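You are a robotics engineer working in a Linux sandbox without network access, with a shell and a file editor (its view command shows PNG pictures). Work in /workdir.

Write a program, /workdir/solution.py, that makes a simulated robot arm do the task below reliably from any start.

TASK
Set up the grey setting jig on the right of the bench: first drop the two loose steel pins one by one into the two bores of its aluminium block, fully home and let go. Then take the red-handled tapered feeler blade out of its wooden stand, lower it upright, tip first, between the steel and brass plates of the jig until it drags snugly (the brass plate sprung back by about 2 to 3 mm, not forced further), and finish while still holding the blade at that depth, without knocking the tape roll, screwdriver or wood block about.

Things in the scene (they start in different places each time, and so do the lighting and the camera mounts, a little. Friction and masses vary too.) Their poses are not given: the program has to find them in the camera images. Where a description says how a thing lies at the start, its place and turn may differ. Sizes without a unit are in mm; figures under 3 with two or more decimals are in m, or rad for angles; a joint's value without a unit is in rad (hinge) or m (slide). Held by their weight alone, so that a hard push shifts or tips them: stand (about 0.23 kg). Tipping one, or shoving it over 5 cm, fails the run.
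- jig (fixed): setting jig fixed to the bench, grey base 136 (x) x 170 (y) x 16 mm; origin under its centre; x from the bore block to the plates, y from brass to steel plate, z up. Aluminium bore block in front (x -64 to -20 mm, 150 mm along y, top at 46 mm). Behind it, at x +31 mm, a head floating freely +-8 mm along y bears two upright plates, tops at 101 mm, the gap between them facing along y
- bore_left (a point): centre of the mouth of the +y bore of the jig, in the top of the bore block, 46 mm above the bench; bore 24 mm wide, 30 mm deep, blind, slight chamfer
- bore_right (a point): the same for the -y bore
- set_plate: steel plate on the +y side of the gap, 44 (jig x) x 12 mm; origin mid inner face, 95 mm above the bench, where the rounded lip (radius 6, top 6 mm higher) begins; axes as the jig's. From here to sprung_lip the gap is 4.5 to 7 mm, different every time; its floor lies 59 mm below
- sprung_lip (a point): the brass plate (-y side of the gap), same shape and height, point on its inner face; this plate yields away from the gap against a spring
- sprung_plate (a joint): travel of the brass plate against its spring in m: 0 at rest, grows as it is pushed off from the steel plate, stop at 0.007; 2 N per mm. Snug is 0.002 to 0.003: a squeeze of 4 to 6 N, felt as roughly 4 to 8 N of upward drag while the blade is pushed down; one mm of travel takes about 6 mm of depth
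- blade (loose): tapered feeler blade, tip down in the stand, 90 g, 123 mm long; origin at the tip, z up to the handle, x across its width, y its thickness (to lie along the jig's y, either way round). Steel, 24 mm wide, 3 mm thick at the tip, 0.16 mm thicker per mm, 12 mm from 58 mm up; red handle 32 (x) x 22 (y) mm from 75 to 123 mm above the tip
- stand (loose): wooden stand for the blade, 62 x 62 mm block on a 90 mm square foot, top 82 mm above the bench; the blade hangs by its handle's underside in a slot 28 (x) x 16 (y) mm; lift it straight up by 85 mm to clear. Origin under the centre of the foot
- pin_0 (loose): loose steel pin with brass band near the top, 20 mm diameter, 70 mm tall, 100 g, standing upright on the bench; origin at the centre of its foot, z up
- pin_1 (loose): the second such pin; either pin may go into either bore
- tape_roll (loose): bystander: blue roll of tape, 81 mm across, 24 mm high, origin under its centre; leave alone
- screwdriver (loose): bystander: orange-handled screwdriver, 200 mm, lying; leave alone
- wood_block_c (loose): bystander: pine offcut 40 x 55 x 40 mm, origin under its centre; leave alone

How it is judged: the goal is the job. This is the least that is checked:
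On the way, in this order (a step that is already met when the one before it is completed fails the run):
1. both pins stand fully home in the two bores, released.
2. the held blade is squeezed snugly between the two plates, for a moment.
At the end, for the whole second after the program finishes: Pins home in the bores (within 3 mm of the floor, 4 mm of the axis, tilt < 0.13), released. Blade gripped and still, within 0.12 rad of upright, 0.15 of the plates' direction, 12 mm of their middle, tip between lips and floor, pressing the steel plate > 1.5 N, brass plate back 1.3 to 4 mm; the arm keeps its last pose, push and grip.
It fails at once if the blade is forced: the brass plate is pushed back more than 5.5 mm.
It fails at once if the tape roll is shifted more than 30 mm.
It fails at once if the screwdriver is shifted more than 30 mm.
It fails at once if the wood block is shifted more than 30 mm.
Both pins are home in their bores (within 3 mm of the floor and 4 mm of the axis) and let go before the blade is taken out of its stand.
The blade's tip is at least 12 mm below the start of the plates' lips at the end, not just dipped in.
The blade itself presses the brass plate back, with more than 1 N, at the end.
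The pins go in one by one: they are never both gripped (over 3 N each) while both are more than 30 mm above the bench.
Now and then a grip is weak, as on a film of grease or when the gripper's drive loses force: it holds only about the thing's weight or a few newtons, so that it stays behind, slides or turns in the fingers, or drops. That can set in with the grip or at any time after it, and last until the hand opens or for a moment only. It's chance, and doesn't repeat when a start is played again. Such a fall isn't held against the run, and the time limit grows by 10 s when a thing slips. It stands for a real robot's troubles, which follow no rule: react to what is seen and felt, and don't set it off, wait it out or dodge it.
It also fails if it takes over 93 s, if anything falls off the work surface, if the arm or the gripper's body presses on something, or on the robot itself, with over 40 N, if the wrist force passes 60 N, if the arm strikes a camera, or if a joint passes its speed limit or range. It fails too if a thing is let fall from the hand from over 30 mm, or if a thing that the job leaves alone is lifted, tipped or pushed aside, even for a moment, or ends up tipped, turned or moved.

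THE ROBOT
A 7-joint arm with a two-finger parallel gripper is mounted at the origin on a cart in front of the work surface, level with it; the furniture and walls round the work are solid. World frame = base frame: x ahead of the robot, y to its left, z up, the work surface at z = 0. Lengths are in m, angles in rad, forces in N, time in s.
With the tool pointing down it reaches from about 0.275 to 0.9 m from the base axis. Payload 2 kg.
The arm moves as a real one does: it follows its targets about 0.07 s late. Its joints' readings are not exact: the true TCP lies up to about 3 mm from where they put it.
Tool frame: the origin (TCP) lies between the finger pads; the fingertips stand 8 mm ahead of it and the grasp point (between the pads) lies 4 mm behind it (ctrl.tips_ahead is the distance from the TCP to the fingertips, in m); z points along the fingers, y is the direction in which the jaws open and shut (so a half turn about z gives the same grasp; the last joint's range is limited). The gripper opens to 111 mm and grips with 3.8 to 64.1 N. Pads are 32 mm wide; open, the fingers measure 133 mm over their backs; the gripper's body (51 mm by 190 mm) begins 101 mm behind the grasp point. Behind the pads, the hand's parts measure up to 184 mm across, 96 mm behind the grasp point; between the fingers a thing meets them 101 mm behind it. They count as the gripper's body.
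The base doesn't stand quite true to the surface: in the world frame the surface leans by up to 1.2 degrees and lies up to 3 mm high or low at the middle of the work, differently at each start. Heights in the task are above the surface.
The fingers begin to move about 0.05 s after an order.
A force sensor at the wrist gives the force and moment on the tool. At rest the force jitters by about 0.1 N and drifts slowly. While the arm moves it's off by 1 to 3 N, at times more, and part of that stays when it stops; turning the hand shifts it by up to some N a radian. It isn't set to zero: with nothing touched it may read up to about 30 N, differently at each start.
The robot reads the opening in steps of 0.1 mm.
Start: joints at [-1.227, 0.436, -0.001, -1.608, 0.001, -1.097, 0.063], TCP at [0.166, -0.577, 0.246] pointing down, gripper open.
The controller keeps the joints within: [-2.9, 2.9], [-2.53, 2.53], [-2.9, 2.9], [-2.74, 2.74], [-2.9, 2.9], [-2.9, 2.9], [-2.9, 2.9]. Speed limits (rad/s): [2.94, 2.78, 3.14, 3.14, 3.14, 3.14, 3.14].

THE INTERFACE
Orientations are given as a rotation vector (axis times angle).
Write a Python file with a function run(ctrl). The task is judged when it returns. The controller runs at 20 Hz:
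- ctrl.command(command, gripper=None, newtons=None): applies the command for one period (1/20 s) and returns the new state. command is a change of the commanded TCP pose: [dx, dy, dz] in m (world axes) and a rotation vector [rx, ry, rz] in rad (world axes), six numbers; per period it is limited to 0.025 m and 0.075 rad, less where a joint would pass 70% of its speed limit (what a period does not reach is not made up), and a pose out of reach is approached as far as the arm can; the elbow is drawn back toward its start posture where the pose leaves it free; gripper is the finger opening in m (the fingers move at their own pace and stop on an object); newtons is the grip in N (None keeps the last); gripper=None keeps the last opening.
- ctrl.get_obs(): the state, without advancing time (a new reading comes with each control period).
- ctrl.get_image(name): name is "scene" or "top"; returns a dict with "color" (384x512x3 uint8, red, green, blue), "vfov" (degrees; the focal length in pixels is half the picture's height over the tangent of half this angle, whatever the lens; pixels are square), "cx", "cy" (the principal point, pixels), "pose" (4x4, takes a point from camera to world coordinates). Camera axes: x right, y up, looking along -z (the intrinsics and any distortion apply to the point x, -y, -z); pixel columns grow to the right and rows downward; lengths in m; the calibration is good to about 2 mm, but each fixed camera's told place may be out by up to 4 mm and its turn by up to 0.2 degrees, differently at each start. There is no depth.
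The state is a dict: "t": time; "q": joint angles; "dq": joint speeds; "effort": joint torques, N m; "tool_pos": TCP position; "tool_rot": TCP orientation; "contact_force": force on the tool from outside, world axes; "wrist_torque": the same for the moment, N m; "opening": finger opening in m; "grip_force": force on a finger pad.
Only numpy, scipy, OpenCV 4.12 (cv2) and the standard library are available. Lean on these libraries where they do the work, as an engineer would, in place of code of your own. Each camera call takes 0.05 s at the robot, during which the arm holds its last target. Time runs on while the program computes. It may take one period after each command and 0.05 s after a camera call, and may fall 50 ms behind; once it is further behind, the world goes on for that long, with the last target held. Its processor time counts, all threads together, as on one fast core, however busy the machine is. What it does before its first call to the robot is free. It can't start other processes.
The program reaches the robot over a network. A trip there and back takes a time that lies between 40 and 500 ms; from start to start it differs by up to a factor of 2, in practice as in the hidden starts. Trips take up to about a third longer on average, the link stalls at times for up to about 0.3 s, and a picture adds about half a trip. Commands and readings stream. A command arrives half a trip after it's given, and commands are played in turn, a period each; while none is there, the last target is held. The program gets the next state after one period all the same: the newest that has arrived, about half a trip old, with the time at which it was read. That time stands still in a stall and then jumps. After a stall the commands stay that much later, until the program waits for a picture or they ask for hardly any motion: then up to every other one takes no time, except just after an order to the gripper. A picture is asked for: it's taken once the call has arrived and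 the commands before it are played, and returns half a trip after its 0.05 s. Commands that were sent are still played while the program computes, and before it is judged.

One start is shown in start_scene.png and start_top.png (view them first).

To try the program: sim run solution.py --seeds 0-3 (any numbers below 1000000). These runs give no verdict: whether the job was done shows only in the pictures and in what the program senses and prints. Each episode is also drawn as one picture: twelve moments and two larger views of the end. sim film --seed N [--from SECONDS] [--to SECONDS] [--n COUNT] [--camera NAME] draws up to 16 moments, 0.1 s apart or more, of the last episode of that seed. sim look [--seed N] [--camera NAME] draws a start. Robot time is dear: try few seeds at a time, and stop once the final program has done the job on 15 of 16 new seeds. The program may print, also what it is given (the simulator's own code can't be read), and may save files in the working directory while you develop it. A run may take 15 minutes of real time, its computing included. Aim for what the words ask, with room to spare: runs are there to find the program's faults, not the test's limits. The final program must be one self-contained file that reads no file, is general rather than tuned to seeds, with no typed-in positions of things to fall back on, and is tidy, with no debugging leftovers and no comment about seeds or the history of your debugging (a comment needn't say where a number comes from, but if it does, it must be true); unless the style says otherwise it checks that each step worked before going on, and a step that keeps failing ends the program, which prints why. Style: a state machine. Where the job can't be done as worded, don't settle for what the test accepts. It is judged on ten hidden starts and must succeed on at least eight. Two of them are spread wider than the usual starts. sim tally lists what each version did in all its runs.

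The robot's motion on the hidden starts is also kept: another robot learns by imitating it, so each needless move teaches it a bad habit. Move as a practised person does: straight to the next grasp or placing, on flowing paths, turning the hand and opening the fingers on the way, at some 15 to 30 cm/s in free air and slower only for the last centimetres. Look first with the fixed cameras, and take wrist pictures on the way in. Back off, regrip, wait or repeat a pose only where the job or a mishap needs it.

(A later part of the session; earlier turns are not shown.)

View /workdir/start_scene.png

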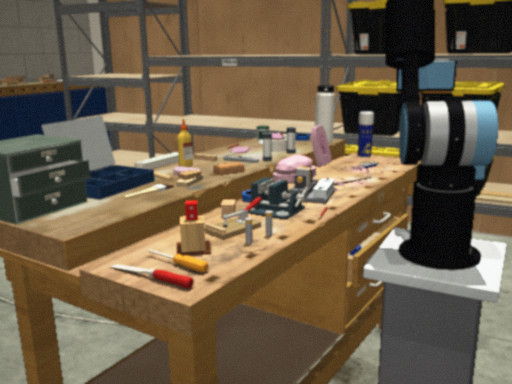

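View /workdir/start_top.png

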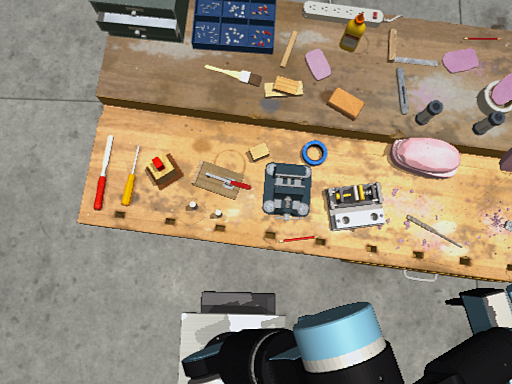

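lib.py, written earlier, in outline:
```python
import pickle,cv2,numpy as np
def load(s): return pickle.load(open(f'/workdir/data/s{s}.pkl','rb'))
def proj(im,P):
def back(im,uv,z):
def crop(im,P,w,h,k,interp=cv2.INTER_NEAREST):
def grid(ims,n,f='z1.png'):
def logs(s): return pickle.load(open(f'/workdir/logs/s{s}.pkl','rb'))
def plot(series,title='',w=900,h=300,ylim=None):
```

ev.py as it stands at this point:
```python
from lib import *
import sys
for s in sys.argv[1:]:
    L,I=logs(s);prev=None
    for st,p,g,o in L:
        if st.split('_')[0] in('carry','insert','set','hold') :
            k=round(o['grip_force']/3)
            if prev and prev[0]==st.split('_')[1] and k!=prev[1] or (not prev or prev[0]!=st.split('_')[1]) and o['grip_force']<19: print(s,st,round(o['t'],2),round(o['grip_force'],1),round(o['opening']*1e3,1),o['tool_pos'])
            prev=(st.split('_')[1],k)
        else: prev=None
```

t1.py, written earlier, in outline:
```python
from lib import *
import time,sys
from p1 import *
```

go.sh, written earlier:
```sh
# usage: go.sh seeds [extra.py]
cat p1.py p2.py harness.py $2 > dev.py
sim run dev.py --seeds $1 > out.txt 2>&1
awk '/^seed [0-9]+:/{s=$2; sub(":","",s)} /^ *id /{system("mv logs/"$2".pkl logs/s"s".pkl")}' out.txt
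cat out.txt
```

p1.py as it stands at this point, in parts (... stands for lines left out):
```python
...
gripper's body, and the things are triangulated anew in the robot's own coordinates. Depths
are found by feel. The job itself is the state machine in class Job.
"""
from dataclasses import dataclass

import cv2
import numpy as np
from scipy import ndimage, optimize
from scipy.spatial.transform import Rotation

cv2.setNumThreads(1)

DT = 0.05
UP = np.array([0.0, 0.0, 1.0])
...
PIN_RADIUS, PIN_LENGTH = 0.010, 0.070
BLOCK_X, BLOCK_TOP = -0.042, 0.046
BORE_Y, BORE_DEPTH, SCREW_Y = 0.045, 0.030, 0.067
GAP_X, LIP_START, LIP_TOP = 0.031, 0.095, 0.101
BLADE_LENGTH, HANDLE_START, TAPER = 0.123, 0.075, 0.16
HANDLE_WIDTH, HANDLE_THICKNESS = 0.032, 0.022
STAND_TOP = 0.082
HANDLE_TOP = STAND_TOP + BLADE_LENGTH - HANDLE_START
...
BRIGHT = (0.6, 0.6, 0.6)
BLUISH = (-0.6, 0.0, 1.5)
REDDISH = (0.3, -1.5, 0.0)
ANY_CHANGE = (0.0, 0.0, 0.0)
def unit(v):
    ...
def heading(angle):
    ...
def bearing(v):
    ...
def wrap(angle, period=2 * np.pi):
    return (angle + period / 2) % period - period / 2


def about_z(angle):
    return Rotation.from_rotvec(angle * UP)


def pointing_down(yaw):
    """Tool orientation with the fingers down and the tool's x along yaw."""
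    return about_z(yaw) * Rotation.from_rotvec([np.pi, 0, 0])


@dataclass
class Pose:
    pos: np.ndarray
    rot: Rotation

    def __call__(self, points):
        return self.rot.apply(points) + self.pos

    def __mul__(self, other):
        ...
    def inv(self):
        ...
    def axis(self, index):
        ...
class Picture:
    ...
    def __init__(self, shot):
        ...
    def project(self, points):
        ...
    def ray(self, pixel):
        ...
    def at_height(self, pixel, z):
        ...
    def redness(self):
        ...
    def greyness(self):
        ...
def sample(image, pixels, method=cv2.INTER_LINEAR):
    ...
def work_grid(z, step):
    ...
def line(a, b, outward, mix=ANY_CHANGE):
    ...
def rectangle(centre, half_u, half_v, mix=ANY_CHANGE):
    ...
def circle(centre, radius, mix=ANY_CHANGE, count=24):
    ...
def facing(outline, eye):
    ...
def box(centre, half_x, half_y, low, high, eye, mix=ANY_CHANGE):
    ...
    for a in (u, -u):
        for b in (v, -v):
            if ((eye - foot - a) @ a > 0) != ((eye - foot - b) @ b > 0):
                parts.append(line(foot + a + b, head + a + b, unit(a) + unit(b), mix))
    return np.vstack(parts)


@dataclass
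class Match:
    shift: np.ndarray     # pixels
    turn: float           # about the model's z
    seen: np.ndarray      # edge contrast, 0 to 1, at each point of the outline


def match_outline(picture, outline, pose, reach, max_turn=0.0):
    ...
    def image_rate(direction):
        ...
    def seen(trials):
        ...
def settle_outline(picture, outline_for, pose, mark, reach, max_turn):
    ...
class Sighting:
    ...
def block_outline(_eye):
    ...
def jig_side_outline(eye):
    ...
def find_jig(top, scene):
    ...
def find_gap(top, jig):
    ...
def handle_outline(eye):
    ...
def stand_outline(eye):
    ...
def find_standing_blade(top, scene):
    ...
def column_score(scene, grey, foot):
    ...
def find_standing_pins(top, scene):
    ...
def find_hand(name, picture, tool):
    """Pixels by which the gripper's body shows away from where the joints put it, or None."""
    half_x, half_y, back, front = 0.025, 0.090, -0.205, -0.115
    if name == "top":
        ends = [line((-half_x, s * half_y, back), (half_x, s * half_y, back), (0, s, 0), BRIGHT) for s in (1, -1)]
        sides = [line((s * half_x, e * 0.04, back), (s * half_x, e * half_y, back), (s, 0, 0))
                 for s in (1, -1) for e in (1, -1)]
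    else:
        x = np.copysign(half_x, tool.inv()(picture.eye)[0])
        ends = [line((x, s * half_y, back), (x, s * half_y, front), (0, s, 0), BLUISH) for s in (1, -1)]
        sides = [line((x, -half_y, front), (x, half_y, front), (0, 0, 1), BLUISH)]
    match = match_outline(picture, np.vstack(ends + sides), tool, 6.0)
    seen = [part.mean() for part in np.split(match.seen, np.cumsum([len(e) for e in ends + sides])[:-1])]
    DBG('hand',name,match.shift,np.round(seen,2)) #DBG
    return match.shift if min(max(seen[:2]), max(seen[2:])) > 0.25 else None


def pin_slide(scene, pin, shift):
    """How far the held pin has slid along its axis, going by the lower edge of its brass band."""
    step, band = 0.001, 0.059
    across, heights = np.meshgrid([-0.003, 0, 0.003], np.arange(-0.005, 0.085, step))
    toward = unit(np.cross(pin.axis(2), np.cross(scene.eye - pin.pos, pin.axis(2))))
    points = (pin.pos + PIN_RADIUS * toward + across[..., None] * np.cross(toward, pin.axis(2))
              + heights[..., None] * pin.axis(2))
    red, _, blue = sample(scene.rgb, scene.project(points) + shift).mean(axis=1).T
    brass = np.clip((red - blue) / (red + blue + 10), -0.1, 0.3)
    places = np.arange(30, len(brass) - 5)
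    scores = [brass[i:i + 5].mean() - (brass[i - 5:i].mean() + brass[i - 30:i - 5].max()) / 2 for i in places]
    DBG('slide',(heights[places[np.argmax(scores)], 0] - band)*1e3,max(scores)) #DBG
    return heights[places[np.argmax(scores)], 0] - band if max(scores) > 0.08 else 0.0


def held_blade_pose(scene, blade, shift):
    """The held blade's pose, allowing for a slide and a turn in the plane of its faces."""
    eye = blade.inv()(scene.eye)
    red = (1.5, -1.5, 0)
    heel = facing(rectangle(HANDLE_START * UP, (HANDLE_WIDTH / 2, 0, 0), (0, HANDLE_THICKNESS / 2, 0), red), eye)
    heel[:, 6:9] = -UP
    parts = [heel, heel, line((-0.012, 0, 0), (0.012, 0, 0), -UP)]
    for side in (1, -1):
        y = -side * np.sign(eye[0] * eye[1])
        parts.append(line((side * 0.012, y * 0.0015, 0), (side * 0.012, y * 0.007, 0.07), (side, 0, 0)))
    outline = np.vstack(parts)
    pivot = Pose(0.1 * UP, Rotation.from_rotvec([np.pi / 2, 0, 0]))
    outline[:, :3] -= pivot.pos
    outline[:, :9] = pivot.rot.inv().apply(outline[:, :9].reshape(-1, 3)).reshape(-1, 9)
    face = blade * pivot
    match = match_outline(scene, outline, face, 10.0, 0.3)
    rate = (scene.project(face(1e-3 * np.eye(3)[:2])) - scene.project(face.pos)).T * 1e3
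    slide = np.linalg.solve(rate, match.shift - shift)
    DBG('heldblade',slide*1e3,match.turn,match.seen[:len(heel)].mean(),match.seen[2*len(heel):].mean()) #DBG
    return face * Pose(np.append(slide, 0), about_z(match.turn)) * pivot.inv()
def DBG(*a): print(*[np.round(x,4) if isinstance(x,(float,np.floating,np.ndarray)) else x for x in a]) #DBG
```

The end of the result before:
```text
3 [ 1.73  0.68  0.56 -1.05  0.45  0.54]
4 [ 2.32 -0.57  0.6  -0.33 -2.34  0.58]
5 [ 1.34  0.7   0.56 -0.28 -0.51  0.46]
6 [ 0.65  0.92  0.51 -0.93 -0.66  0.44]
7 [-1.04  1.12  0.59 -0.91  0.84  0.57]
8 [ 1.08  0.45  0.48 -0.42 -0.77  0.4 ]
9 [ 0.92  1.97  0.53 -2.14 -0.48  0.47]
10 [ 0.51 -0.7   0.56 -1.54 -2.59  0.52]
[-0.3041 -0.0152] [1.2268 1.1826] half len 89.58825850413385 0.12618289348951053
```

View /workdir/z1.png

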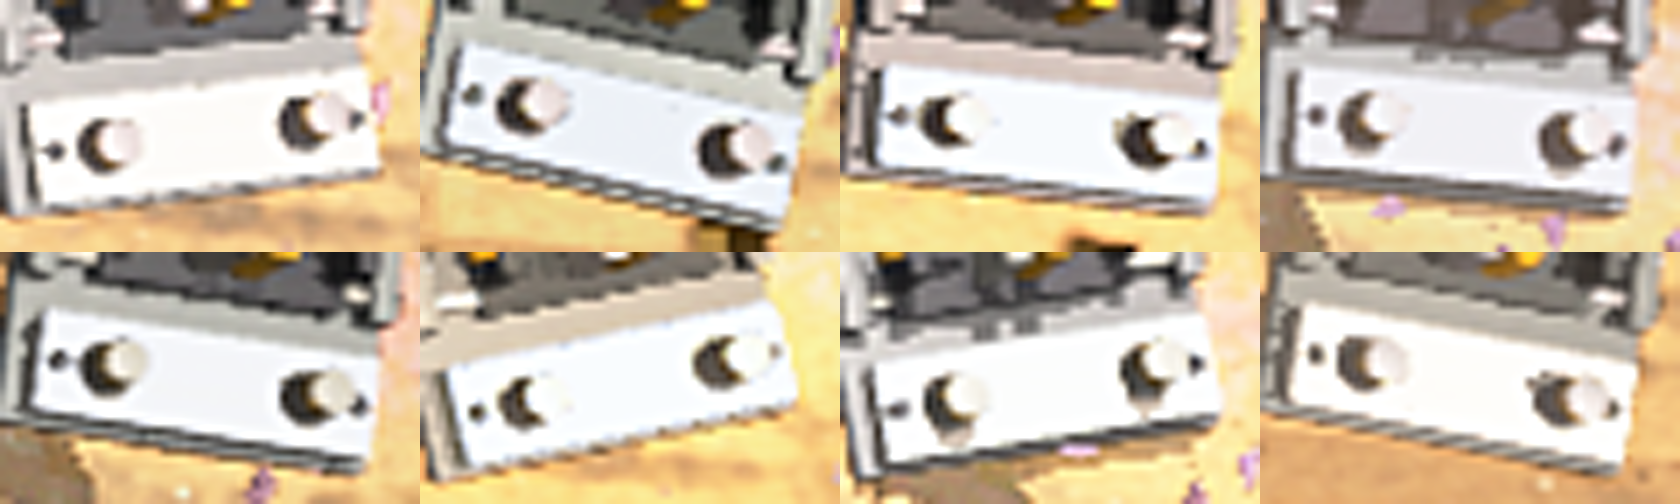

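```bash
cd /workdir; cat > drop0.py <<'E'

_J=Job
class Job(_J):
    def look_again(self):
        arm=self.arm; REC.hook.n=0
        p=arm.target.pos; g=np.append(unit(p[:2])*.31,.21)
        arm.travel(np.array([p,g]),pointing_down(self.nearest_yaw(bearing(g),g)))
        for i in range(2):
            arm.rest(10); self.cameras.look('top')
        self.cameras.look('scene'); print(arm.obs['q'])
        if not self.empty_bores: return None
        self.empty_bores.pop(0)
        return self.grip_pin if self.empty_bores else self.grip_blade
class HOOK:
    n=0
    def __call__(s,rec,g,n):
        if rec.state.startswith('carry'):
            s.n+=1; k={2:13,1:8,0:19}[len(rec.job.empty_bores)]
            if s.n==k: return .026,n
            if s.n==k+4: return 0.,n
        return g,n
E
sh go.sh 11-13 drop0.py | grep -v -E '^ *(pin|jig|blade 0|hand|seed.*drawn)'; python3 - <<'E'
from lib import *
o=[]
for s in (11,12,13):
    L,I=logs(s);pickle.dump((L,I),open(f'logs/s9{s}.pkl','wb'))
    print([x[3]['q'] for x in I if x[0]=='grip_pin'][0])
    t=[x[2] for x in I if x[0]=='look_again']
    o.append(np.hstack([crop(t[-2],[.5,.1,0],110,75,4,cv2.INTER_CUBIC),crop(t[-1],[.52,.1,0.03],70,50,6,cv2.INTER_CUBIC)]))
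    print([(np.abs(t[i]['color'].astype(int)-t[i+1]['color']).max(2)[:230]>40).sum() for i in range(0,len(t),3)])
grid(o,1)
E
```

View /workdir/z1.png

```text
seed 11: ran (22.57 s, 0.31 s of it while the program computed)
  peaks (forces smoothed over 0.04 s; joint_speed as a share of its limit): {'wrist_N': 3.93, 'joint_speed': 0.41}
  printed:
    == look 0.0
    gap 0.0 0.0051
    == grip_pin 0.2083
    inhand [ 0.67 -8.38 58.29]
    == carry_pin 4.1917
    5.2 s: the thing slipped from the fingers
    == look_again 5.1917
    [ 0.01 -0.   -0.09 -2.29 -0.   -0.85  0.12]
    == grip_pin 7.775
    inhand [-1.42  1.44 51.93]
    == carry_pin 10.35
    11.1 s: the thing slipped from the fingers
    == look_again 11.1
    [ 0.53 -0.01 -0.07 -2.3  -0.   -0.85  0.12]
    == grip_blade 14.5417
    inhand [ -0.61   0.27 103.06]
    == carry_blade 17.4083
    17.9 s: the thing slipped from the fingers
    == look_again 17.8583
    [ 0.65 -0.   -0.1  -2.29 -0.   -0.85  0.12]
    DONE
    id 4a7e51
seed 12: ran (22.2 s, 0.28 s of it while the program computed)
  peaks (forces smoothed over 0.04 s; joint_speed as a share of its limit): {'wrist_N': 5.66, 'joint_speed': 0.46}
  printed:
    == look 0.0
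    gap -0.0034 0.0066
    == grip_pin 0.2333
    inhand [ 1.45 -1.13 55.73]
    == carry_pin 4.3833
    5.4 s: the thing slipped from the fingers
    == look_again 5.3833
    [ 0.05 -0.01 -0.07 -2.3  -0.   -0.85  0.12]
    == grip_pin 8.025
    inhand [-1.05  0.22 50.84]
    == carry_pin 10.2833
    11.0 s: the thing slipped from the fingers
    == look_again 11.0333
    [ 0.41 -0.   -0.1  -2.29 -0.   -0.85  0.12]
    == grip_blade 14.3417
    inhand [ -0.01   0.58 102.95]
    == carry_blade 16.775
    18.1 s: the thing slipped from the fingers
    == look_again 18.075
    [ 0.38  0.   -0.14 -2.29  0.   -0.85  0.12]
    DONE
    id 022950
seed 13: ran (23.8 s, 0.26 s of it while the program computed)
  peaks (forces smoothed over 0.04 s; joint_speed as a share of its limit): {'wrist_N': 3.92, 'joint_speed': 0.41}
  printed:
    == look 0.0
    gap 0.0032 0.0069
    == grip_pin 0.2083
    inhand [-1.19  0.48 53.7 ]
    == carry_pin 4.3917
    5.4 s: the thing slipped from the fingers
    == look_again 5.3917
    [ 0.13 -0.01 -0.07 -2.3  -0.   -0.85  0.12]
    == grip_pin 9.0
    inhand [-0.01  0.63 51.46]
    == carry_pin 11.325
    12.1 s: the thing slipped from the fingers
    == look_again 12.075
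    [ 0.38 -0.   -0.1  -2.29 -0.   -0.85  0.13]
    == grip_blade 15.2667
    inhand [ -0.32   1.47 102.77]
    == carry_blade 17.9333
    19.2 s: the thing slipped from the fingers
    == look_again 19.2333
    [ 0.42  0.   -0.12 -2.29 -0.   -0.85  0.13]
    DONE
    id 2ac191
3 run
[ 0.1078  0.4718  0.0791 -2.2037 -0.0837 -0.4665  1.3413]
[np.int64(0), np.int64(10), np.int64(0)]
[ 0.142   0.5084  0.0857 -2.1221 -0.0872 -0.5129  1.3459]
[np.int64(0), np.int64(0), np.int64(0)]
[ 0.2452  0.5153  0.0587 -2.1098 -0.0601 -0.5179  2.0431]
[np.int64(1), np.int64(14), np.int64(0)]
```

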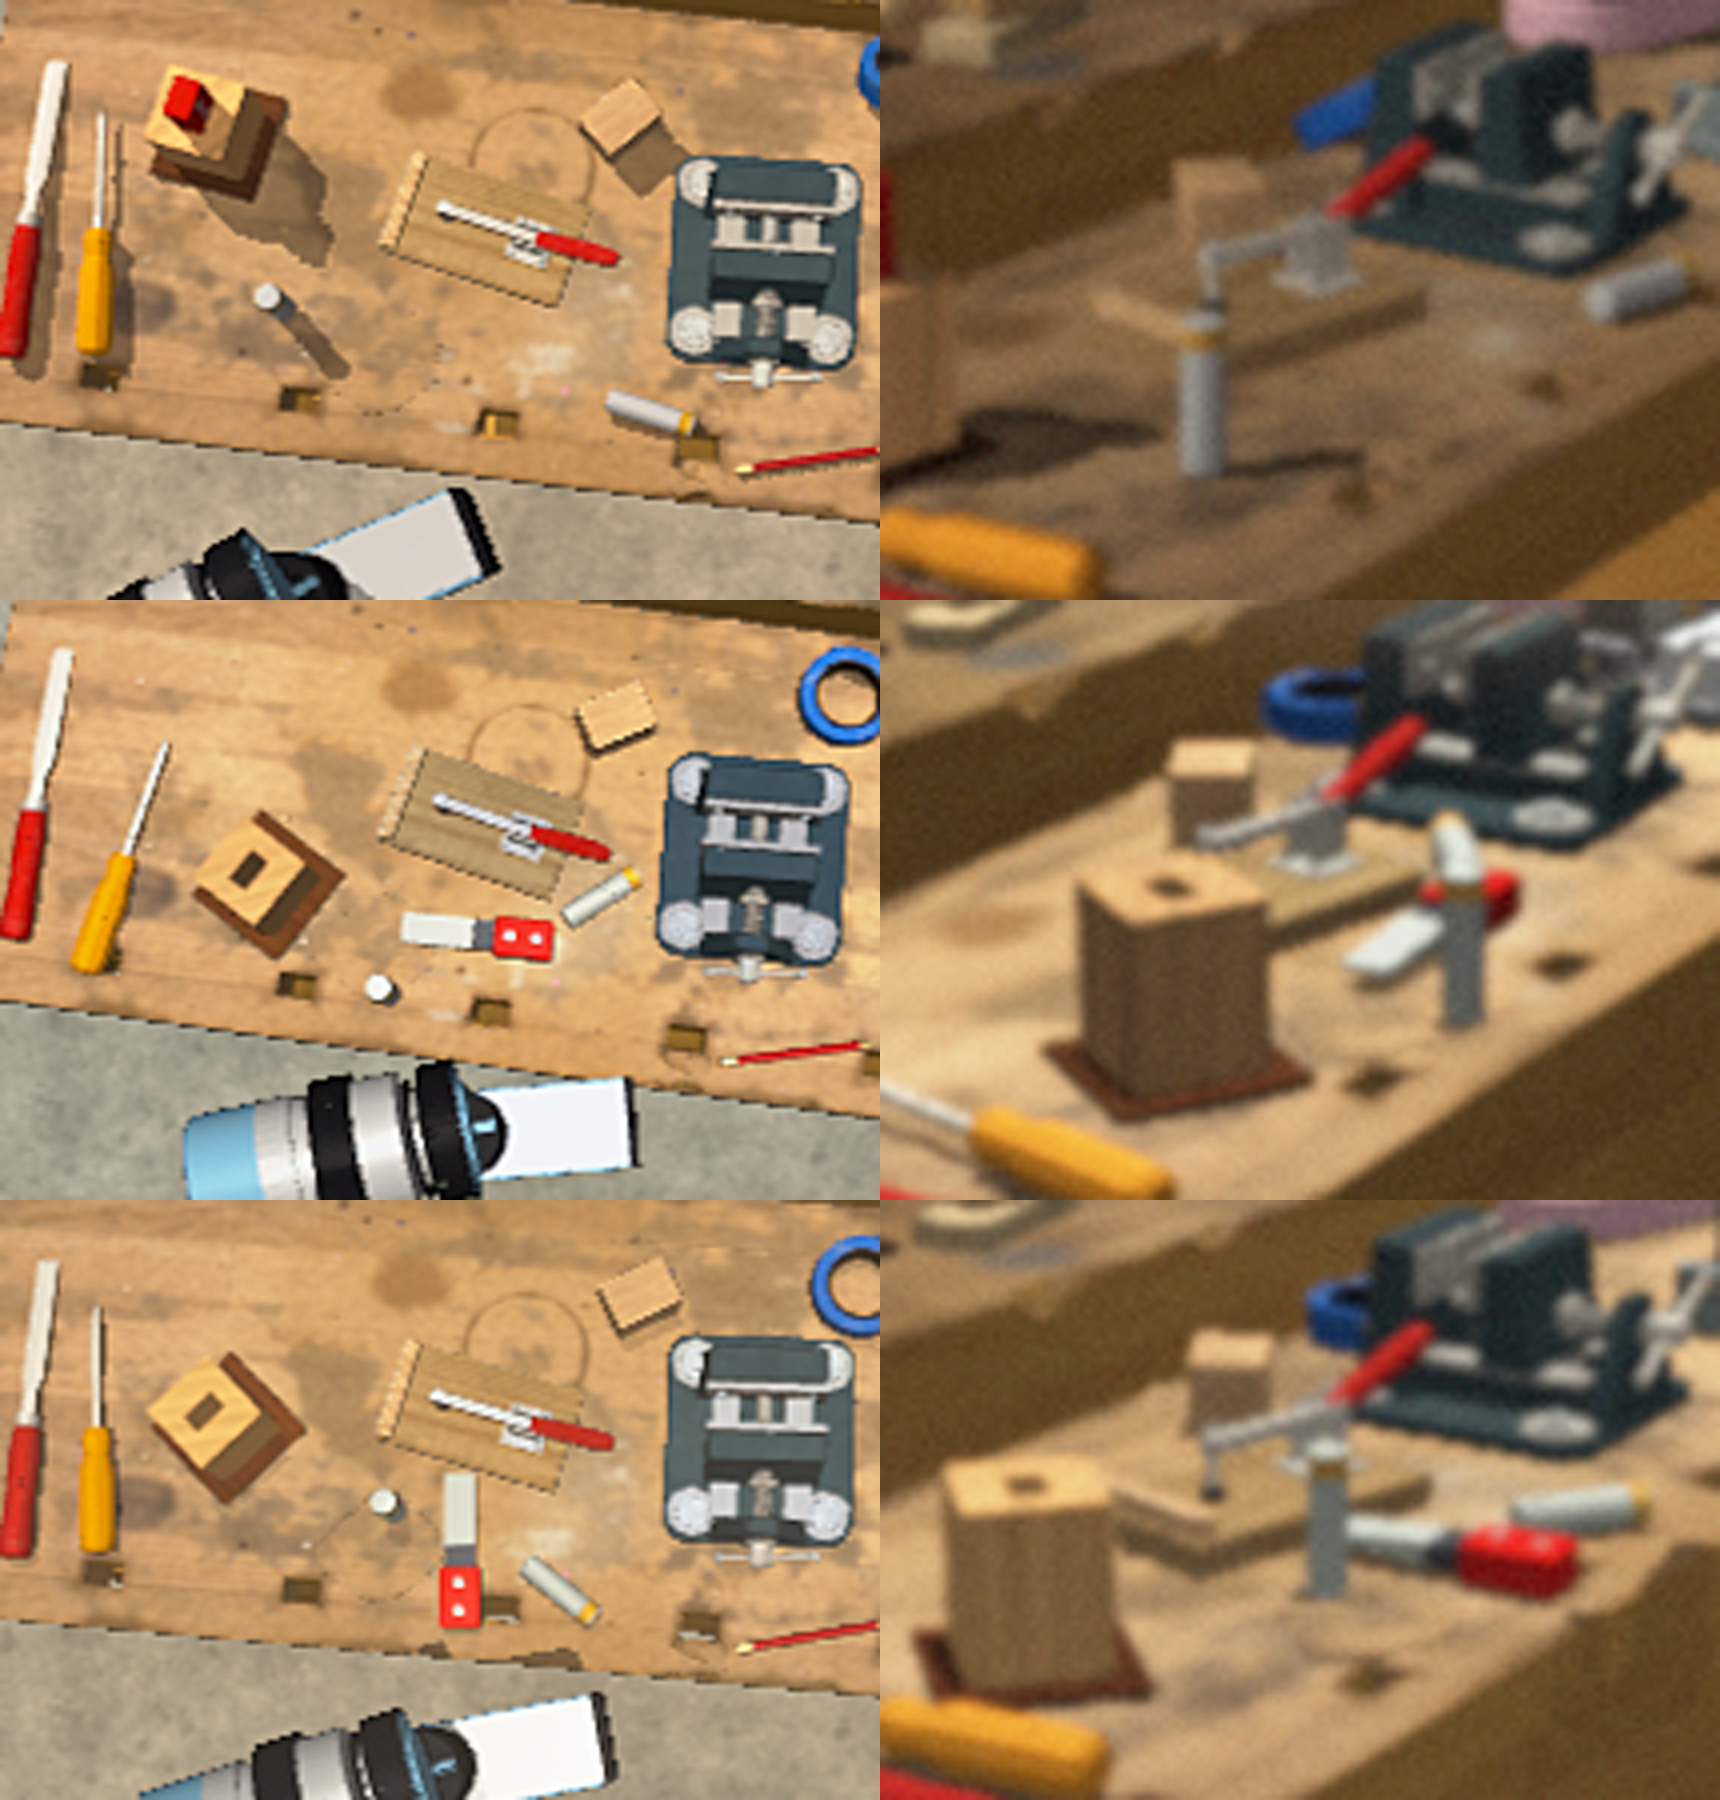

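```bash
cd /workdir; python3 ev.py 11 | grep blade; python3 - <<'E'
s=open('p1.py').read()
s=s.replace("from scipy import ndimage, optimize","from scipy import ndimage")
a=s.index("def pointing_down");b=s.index("@dataclass\nclass Pose")
s=s[:a]+'''def hand_rotation(yaw, pitch):
    """Fingers down with the tool's x along yaw, then leant that way by pitch about the jaws' axis."""
    return Rotation.from_euler("ZYX", [yaw, pitch, np.pi])


def lying(direction):
    """Orientation of a thing on its side: its z along the bearing given, its y up."""
    return Rotation.from_euler("ZX", [direction + np.pi / 2, np.pi / 2])


'''+s[b:]
s=s.replace("half_x, half_y, back, front = 0.025, 0.090,","half_x, half_y, back, front = 0.025, 0.0896,")
s=s.replace('''    """How far the held pin has slid along its axis, going by the lower edge of its brass band."""
    step, band = 0.001, 0.059
    across, heights = np.meshgrid([-0.003, 0, 0.003], np.arange(-0.005, 0.085, step))''','''    """How much higher than its supposed pose a pin's brass band shows it to be, or None."""
    band = 0.0585
    across, heights = np.meshgrid([-0.003, 0, 0.003], np.arange(0.002, 0.072, 0.001))''').replace("> 0.08 else 0.0","> 0.09 else None").replace("pin_slide","pin_rise")
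a=s.index("def held_blade_pose");b=s.index("def DBG(")
s=s[:a]+'''def blade_rise(scene, blade, shift):
    """How much higher than its supposed pose the handle's lower edge shows the blade to be, or None."""
    x, z = np.meshgrid(np.linspace(-0.01, 0.01, 7), np.arange(0.04, 0.1, 0.0005))
    y = np.full_like(x, np.copysign(HANDLE_THICKNESS / 2, blade.inv()(scene.eye)[1]))
    pixels = scene.project(blade(np.dstack([x, y, z]).reshape(-1, 3))).reshape(*x.shape, 2)
    red, green, _ = sample(scene.rgb, pixels + shift, cv2.INTER_CUBIC).mean(axis=1).T
    excess = red - 1.5 * green
    if excess.max() < 15:
        return None
    edge = np.argmax(excess > excess.max() / 2 - 10)
    return z[edge, 0] - HANDLE_START


def swung(blade, angle, pivot):
    """The blade's pose after a turn in the plane of its faces, about the point pivot above its tip."""
    turn = Rotation.from_rotvec([0, angle, 0])
    return blade * Pose(pivot * UP - turn.apply(pivot * UP), turn)


def blade_swing(scene, blade, shift, pivot):
    """The angle by which the blade has turned in the fingers."""
    x, z = np.meshgrid([-0.018, -0.008, 0, 0.008, 0.018], np.linspace(0.004, 0.05, 14))
    points = np.dstack([x, 0 * x, z]).reshape(-1, 3)

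    def contrast(angle):
        colour = sample(scene.rgb, scene.project(swung(blade, angle, pivot)(points)) + shift).reshape(*x.shape, 3)
        unlike = np.minimum(np.linalg.norm(colour - np.median(colour[:, 2], axis=0), axis=2), 45)
        return unlike[:, [0, 4]].mean() - 2 * unlike[:, 1:4].mean() - np.ptp(colour[:, 2].mean(axis=0))

    return max(np.linspace(-0.4, 0.4, 41), key=contrast)


def find_lying_pin(top, before):
    """Sighting of the middle of a pin that lies where none was before; yaw points to its head."""
    grid = work_grid(PIN_RADIUS, 0.003)
    pixels = top.project(grid)
    changed = np.linalg.norm(top.rgb - before.rgb, axis=2) > 40
    steel = sample(top.greyness() * changed * (top.rgb[..., 2] > 50), pixels)
    x, y = np.mgrid[-16:17, -16:17] * 0.003
    best = (0.0,)
    for yaw in np.radians(np.arange(0, 180, 10)):
        u, v = np.abs(x * np.cos(yaw) + y * np.sin(yaw)), np.abs(y * np.cos(yaw) - x * np.sin(yaw))
        body = (u < 0.028) & (v < 0.008)
        around = (u < 0.045) & (v < 0.021) & ((u > 0.038) | (v > 0.013))
        kernel = (body / body.sum() - 1.5 * around / around.sum()).astype(np.float32)
        _, score, _, (col, row) = cv2.minMaxLoc(cv2.filter2D(steel, -1, kernel))
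        best = max(best, (score, yaw, row, col))
    DBG('lying pin',best) #DBG
    if best[0] < 0.55:
        return None
    _, yaw, row, col = best
    ends = grid[row, col] + np.multiply.outer(np.outer([1, -1], np.arange(0.022, 0.040, 0.002)), heading(yaw))
    red, green, blue = np.moveaxis(sample(top.rgb, top.project(ends)), -1, 0)
    yaw += np.pi * np.argmax(((green - blue) / (red + 60)).max(axis=1))
    mark = PIN_RADIUS * UP
    shank = rectangle(mark - [0.006, 0, 0], (0.029, 0, 0), (0, 0.009, 0), (-1, 0, 1.5))
    pose = Pose(grid[row, col] - mark + 0.006 * heading(yaw), about_z(yaw))
    pose, _ = settle_outline(top, lambda _eye: shank, pose, mark, 2.7, 0.15)
    return Sighting({"top": top.project(pose(mark))}, bearing(pose.axis(0)))


def find_lying_blade(top, before):
    """Sighting of the middle of a fallen handle (yaw points away from the tip) and its width, or None."""
    fresh = (top.redness() > 0.5) & (before.redness() < 0.4)
    steel = top.greyness() * (np.linalg.norm(top.rgb - before.rgb, axis=2) > 40)
    contours, _ = cv2.findContours(fresh.astype(np.uint8), cv2.RETR_EXTERNAL, cv2.CHAIN_APPROX_NONE)
    blob = max(contours, key=cv2.contourArea, default=None)
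    if blob is None or cv2.contourArea(blob) < 60:
        return None
    mark = 0.013 * UP
    centre, sides, _ = cv2.minAreaRect(blob)
    middle = top.at_height(np.array(centre), mark[2])
    width = HANDLE_WIDTH if min(sides) > 0.56 * max(sides) else HANDLE_THICKNESS
    strip = np.array([(x, y, 0) for x in np.linspace(-0.09, -0.045, 10) for y in (-0.004, 0, 0.004)])
    yaws = np.radians(np.arange(0, 360, 3))
    scores = np.array([sample(steel, top.project(middle + about_z(yaw).apply(strip))).mean() for yaw in yaws])
    DBG('lying blade',sides,scores.max()) #DBG
    if scores.max() < 0.4:
        return None
    yaw = yaws[np.argmax(ndimage.gaussian_filter1d(scores, 2, mode="wrap"))]
    half = 0.012 if width == HANDLE_WIDTH else 0.004
    outline = np.vstack([rectangle(mark, (0.024, 0, 0), (0, width / 2, 0), REDDISH),
                         rectangle(mark - [0.07, 0, 0], (0.029, 0, 0), (0, half, 0), (0, 0, 1.5))])
    pose, _ = settle_outline(top, lambda _eye: outline, Pose(middle - mark, about_z(yaw)), mark, 1.7, 0.12)
    return Sighting({"top": top.project(pose(mark))}, bearing(pose.axis(0))), width


def find_clutter(top):
    """Points over things that stand on the bench, and points beyond its edges."""
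    grid = work_grid(0.04, 0.006)
    foreign = sample(np.maximum(top.greyness() - 0.4, top.redness()), top.project(grid)) > 0.5
    labels, _ = ndimage.label(foreign)
    outside = foreign & np.isin(labels, labels[0])
    return grid[foreign & ~outside], grid[outside]
'''+s[b:]
open('p1.py','w').write(s)
E
cat > t5.py <<'E'
from lib import *
import p1,time
from p1 import *
from t1 import draw
def held(x): return Pose(x[3]['tool_pos'],Rotation.from_rotvec(x[3]['tool_rot']))*Pose(x[4][0],Rotation.from_rotvec(x[4][1]))
for s in range(1,11):
    r=[]
    for x in logs(s)[1]:
        if x[1]=='scene' and x[0] in('carry_blade','set_blade'):
            sh=x[5]['scene'][-1][1];p=Picture(x[2]);h=held(x);r+=[blade_rise(p,h,sh)*1e3]
            if x[0]=='carry_blade': r+=[blade_swing(p,h,sh,.11),blade_swing(p,swung(h,.2,.11),sh,.11),blade_swing(p,swung(h,-.2,.11),sh,.11)]
    print(s,np.round(r,2))
o=[]
for s in (911,912,913):
    I=logs(s)[1];b=Picture(I[0][2]);t=[Picture(x[2]) for x in I if x[0]=='look_again']
    for k in (1,7):
        top=t[k];t0=time.process_time();p=find_lying_pin(top,b);bl=find_lying_blade(top,b);print(s,k,p,bl,time.process_time()-t0)
        print(find_standing_pins(top,t[k+1]),find_standing_blade(top,t[k+1]))
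        a=cv2.resize(top.rgb[100:270,80:420,::-1].astype('u1'),None,fx=3,fy=3,interpolation=cv2.INTER_CUBIC);f=lambda P:tuple(((top.project(P)-[80,100]+.5)*3).astype(int))
        for q,l0,l1 in ((p,-.035,.035),(bl and bl[0],-.099,.024)):
            if q: m=top.at_height(q.pixels['top'],.01);cv2.arrowedLine(a,f(m+l0*heading(q.yaw)),f(m+l1*heading(q.yaw)),(0,255,0))
        c,e=find_clutter(top)
        if k==1:
          for P in c: cv2.circle(a,f(P),1,(255,0,255),-1)
          for P in e: cv2.circle(a,f(P),1,(255,0,0),-1)
        o.append(a)
grid(o,2)
E
python3 t5.py
```

View /workdir/z1.png

```text
11 carry_blade 17.61 6.2 22.0 [0.6406 0.2883 0.1023]
11 carry_blade 17.65 2.9 22.0 [0.6398 0.2881 0.1047]
11 carry_blade 17.86 0.0 11.7 [0.6405 0.288  0.1414]
1 [ 1.5   0.04 -0.16  0.24  2.  ]
2 [ 1.    0.02 -0.18  0.22  0.5 ]
3 [ 0.5   0.06 -0.14  0.26  1.  ]
4 [ 2.5   0.08 -0.12  0.28  2.  ]
5 [-3.    0.02 -0.18  0.22 -3.5 ]
6 [ 1.5   0.04 -0.16  0.24  2.5 ]
7 [-0.5  -0.02 -0.22  0.18  0.5 ]
8 [ 0.    0.06 -0.14  0.26  0.  ]
9 [ 1.5  0.  -0.2  0.2  1. ]
10 [ 2.    0.06 -0.14  0.26  3.5 ]
lying pin (0.9443222880363464, np.float64(1.2217304763960306), 55, 206)
911 1 Sighting(pixels={'top': array([264.1653, 231.7229])}, yaw=np.float64(-1.8604871771937623)) None 0.14674106599999992
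pin 0.7311 0.6185 0.9625 0.679 [0.4964 0.2269 0.    ]
blade 0.5974 0.2999 [-2.4583  1.875 ] [0.6327 0.2844 0.    ]
[array([167.6175, 201.4475])] Sighting(pixels={'top': array([146.3873, 152.4394]), 'scene': array([162.0704, 202.915 ])}, yaw=np.float64(-0.26179938779914946))
lying pin (0.944087028503418, np.float64(1.2217304763960306), 55, 206)
911 7 Sighting(pixels={'top': array([264.1653, 231.7229])}, yaw=np.float64(-1.8604871771937623)) None 0.1417081659999999
pin 0.7332 0.637 0.9306 0.7018 [0.4933 0.2251 0.    ]
blade 0.5885 0.3062 [-2.1667  2.    ] [0.6314 0.2827 0.    ]
[array([168.17  , 202.4475])] Sighting(pixels={'top': array([146.9331, 152.8466]), 'scene': array([163.1501, 202.9506])}, yaw=np.float64(-0.2711743877991494))
lying pin (0.9258369207382202, np.float64(2.0943951023931953), 84, 218)
912 1 Sighting(pixels={'top': array([250.2793, 197.3137])}, yaw=np.float64(-0.9680308845299318)) None 0.1370599659999998
pin 0.8662 0.6906 1.0 0.8779 [0.4235 0.1398 0.    ]
blade 0.5948 0.4612 [ 0.75  -0.125] [ 0.5076  0.2416 -0.    ]
[array([193.6175, 219.745 ])] Sighting(pixels={'top': array([158.2239, 188.61  ]), 'scene': array([208.1272, 211.1238])}, yaw=np.float64(-0.6256821089316322))
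lying pin (0.9458138346672058, np.float64(1.5707963267948966), 75, 258)
lying blade (14.797825813293457, 9.6075439453125) 0.9979
912 7 Sighting(pixels={'top': array([206.9974, 204.8325])}, yaw=np.float64(1.5072546601282295)) (Sighting(pixels={'top': array([230.3657, 208.1764])}, yaw=np.float64(-1.648156204354727)), 0.032) 0.1342826960000001
pin 0.8828 0.718 1.0 0.8242 [0.4218 0.1387 0.    ]
[array([193.9575, 220.2975])] None
lying pin (0.9520620703697205, np.float64(0.8726646259971648), 60, 230)
913 1 Sighting(pixels={'top': array([243.4962, 218.192 ])}, yaw=np.float64(-2.2564280275926287)) None 0.11638421500000007
pin 0.8269 0.639 1.0 0.9395 [0.4974 0.1376 0.    ]
blade 0.6379 0.4083 [ 1.75   -1.0417] [ 0.5635  0.2715 -0.    ]
[array([198.8725, 194.405 ])] Sighting(pixels={'top': array([150.4543, 170.7943]), 'scene': array([185.177 , 206.5808])}, yaw=np.float64(-0.8103981633974483))
lying pin (0.9567301273345947, np.float64(0.0), 78, 255)
lying blade (14.0, 9.0) 1.0
913 7 Sighting(pixels={'top': array([219.5618, 195.8185])}, yaw=np.float64(-0.00937499999999999)) (Sighting(pixels={'top': array([218.5425, 219.83  ])}, yaw=np.float64(3.1365926535897932)), 0.032) 0.12968252500000021
pin 0.8007 0.635 0.999 0.832 [0.4933 0.1367 0.    ]
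[array([199.17 , 195.745])] None
```

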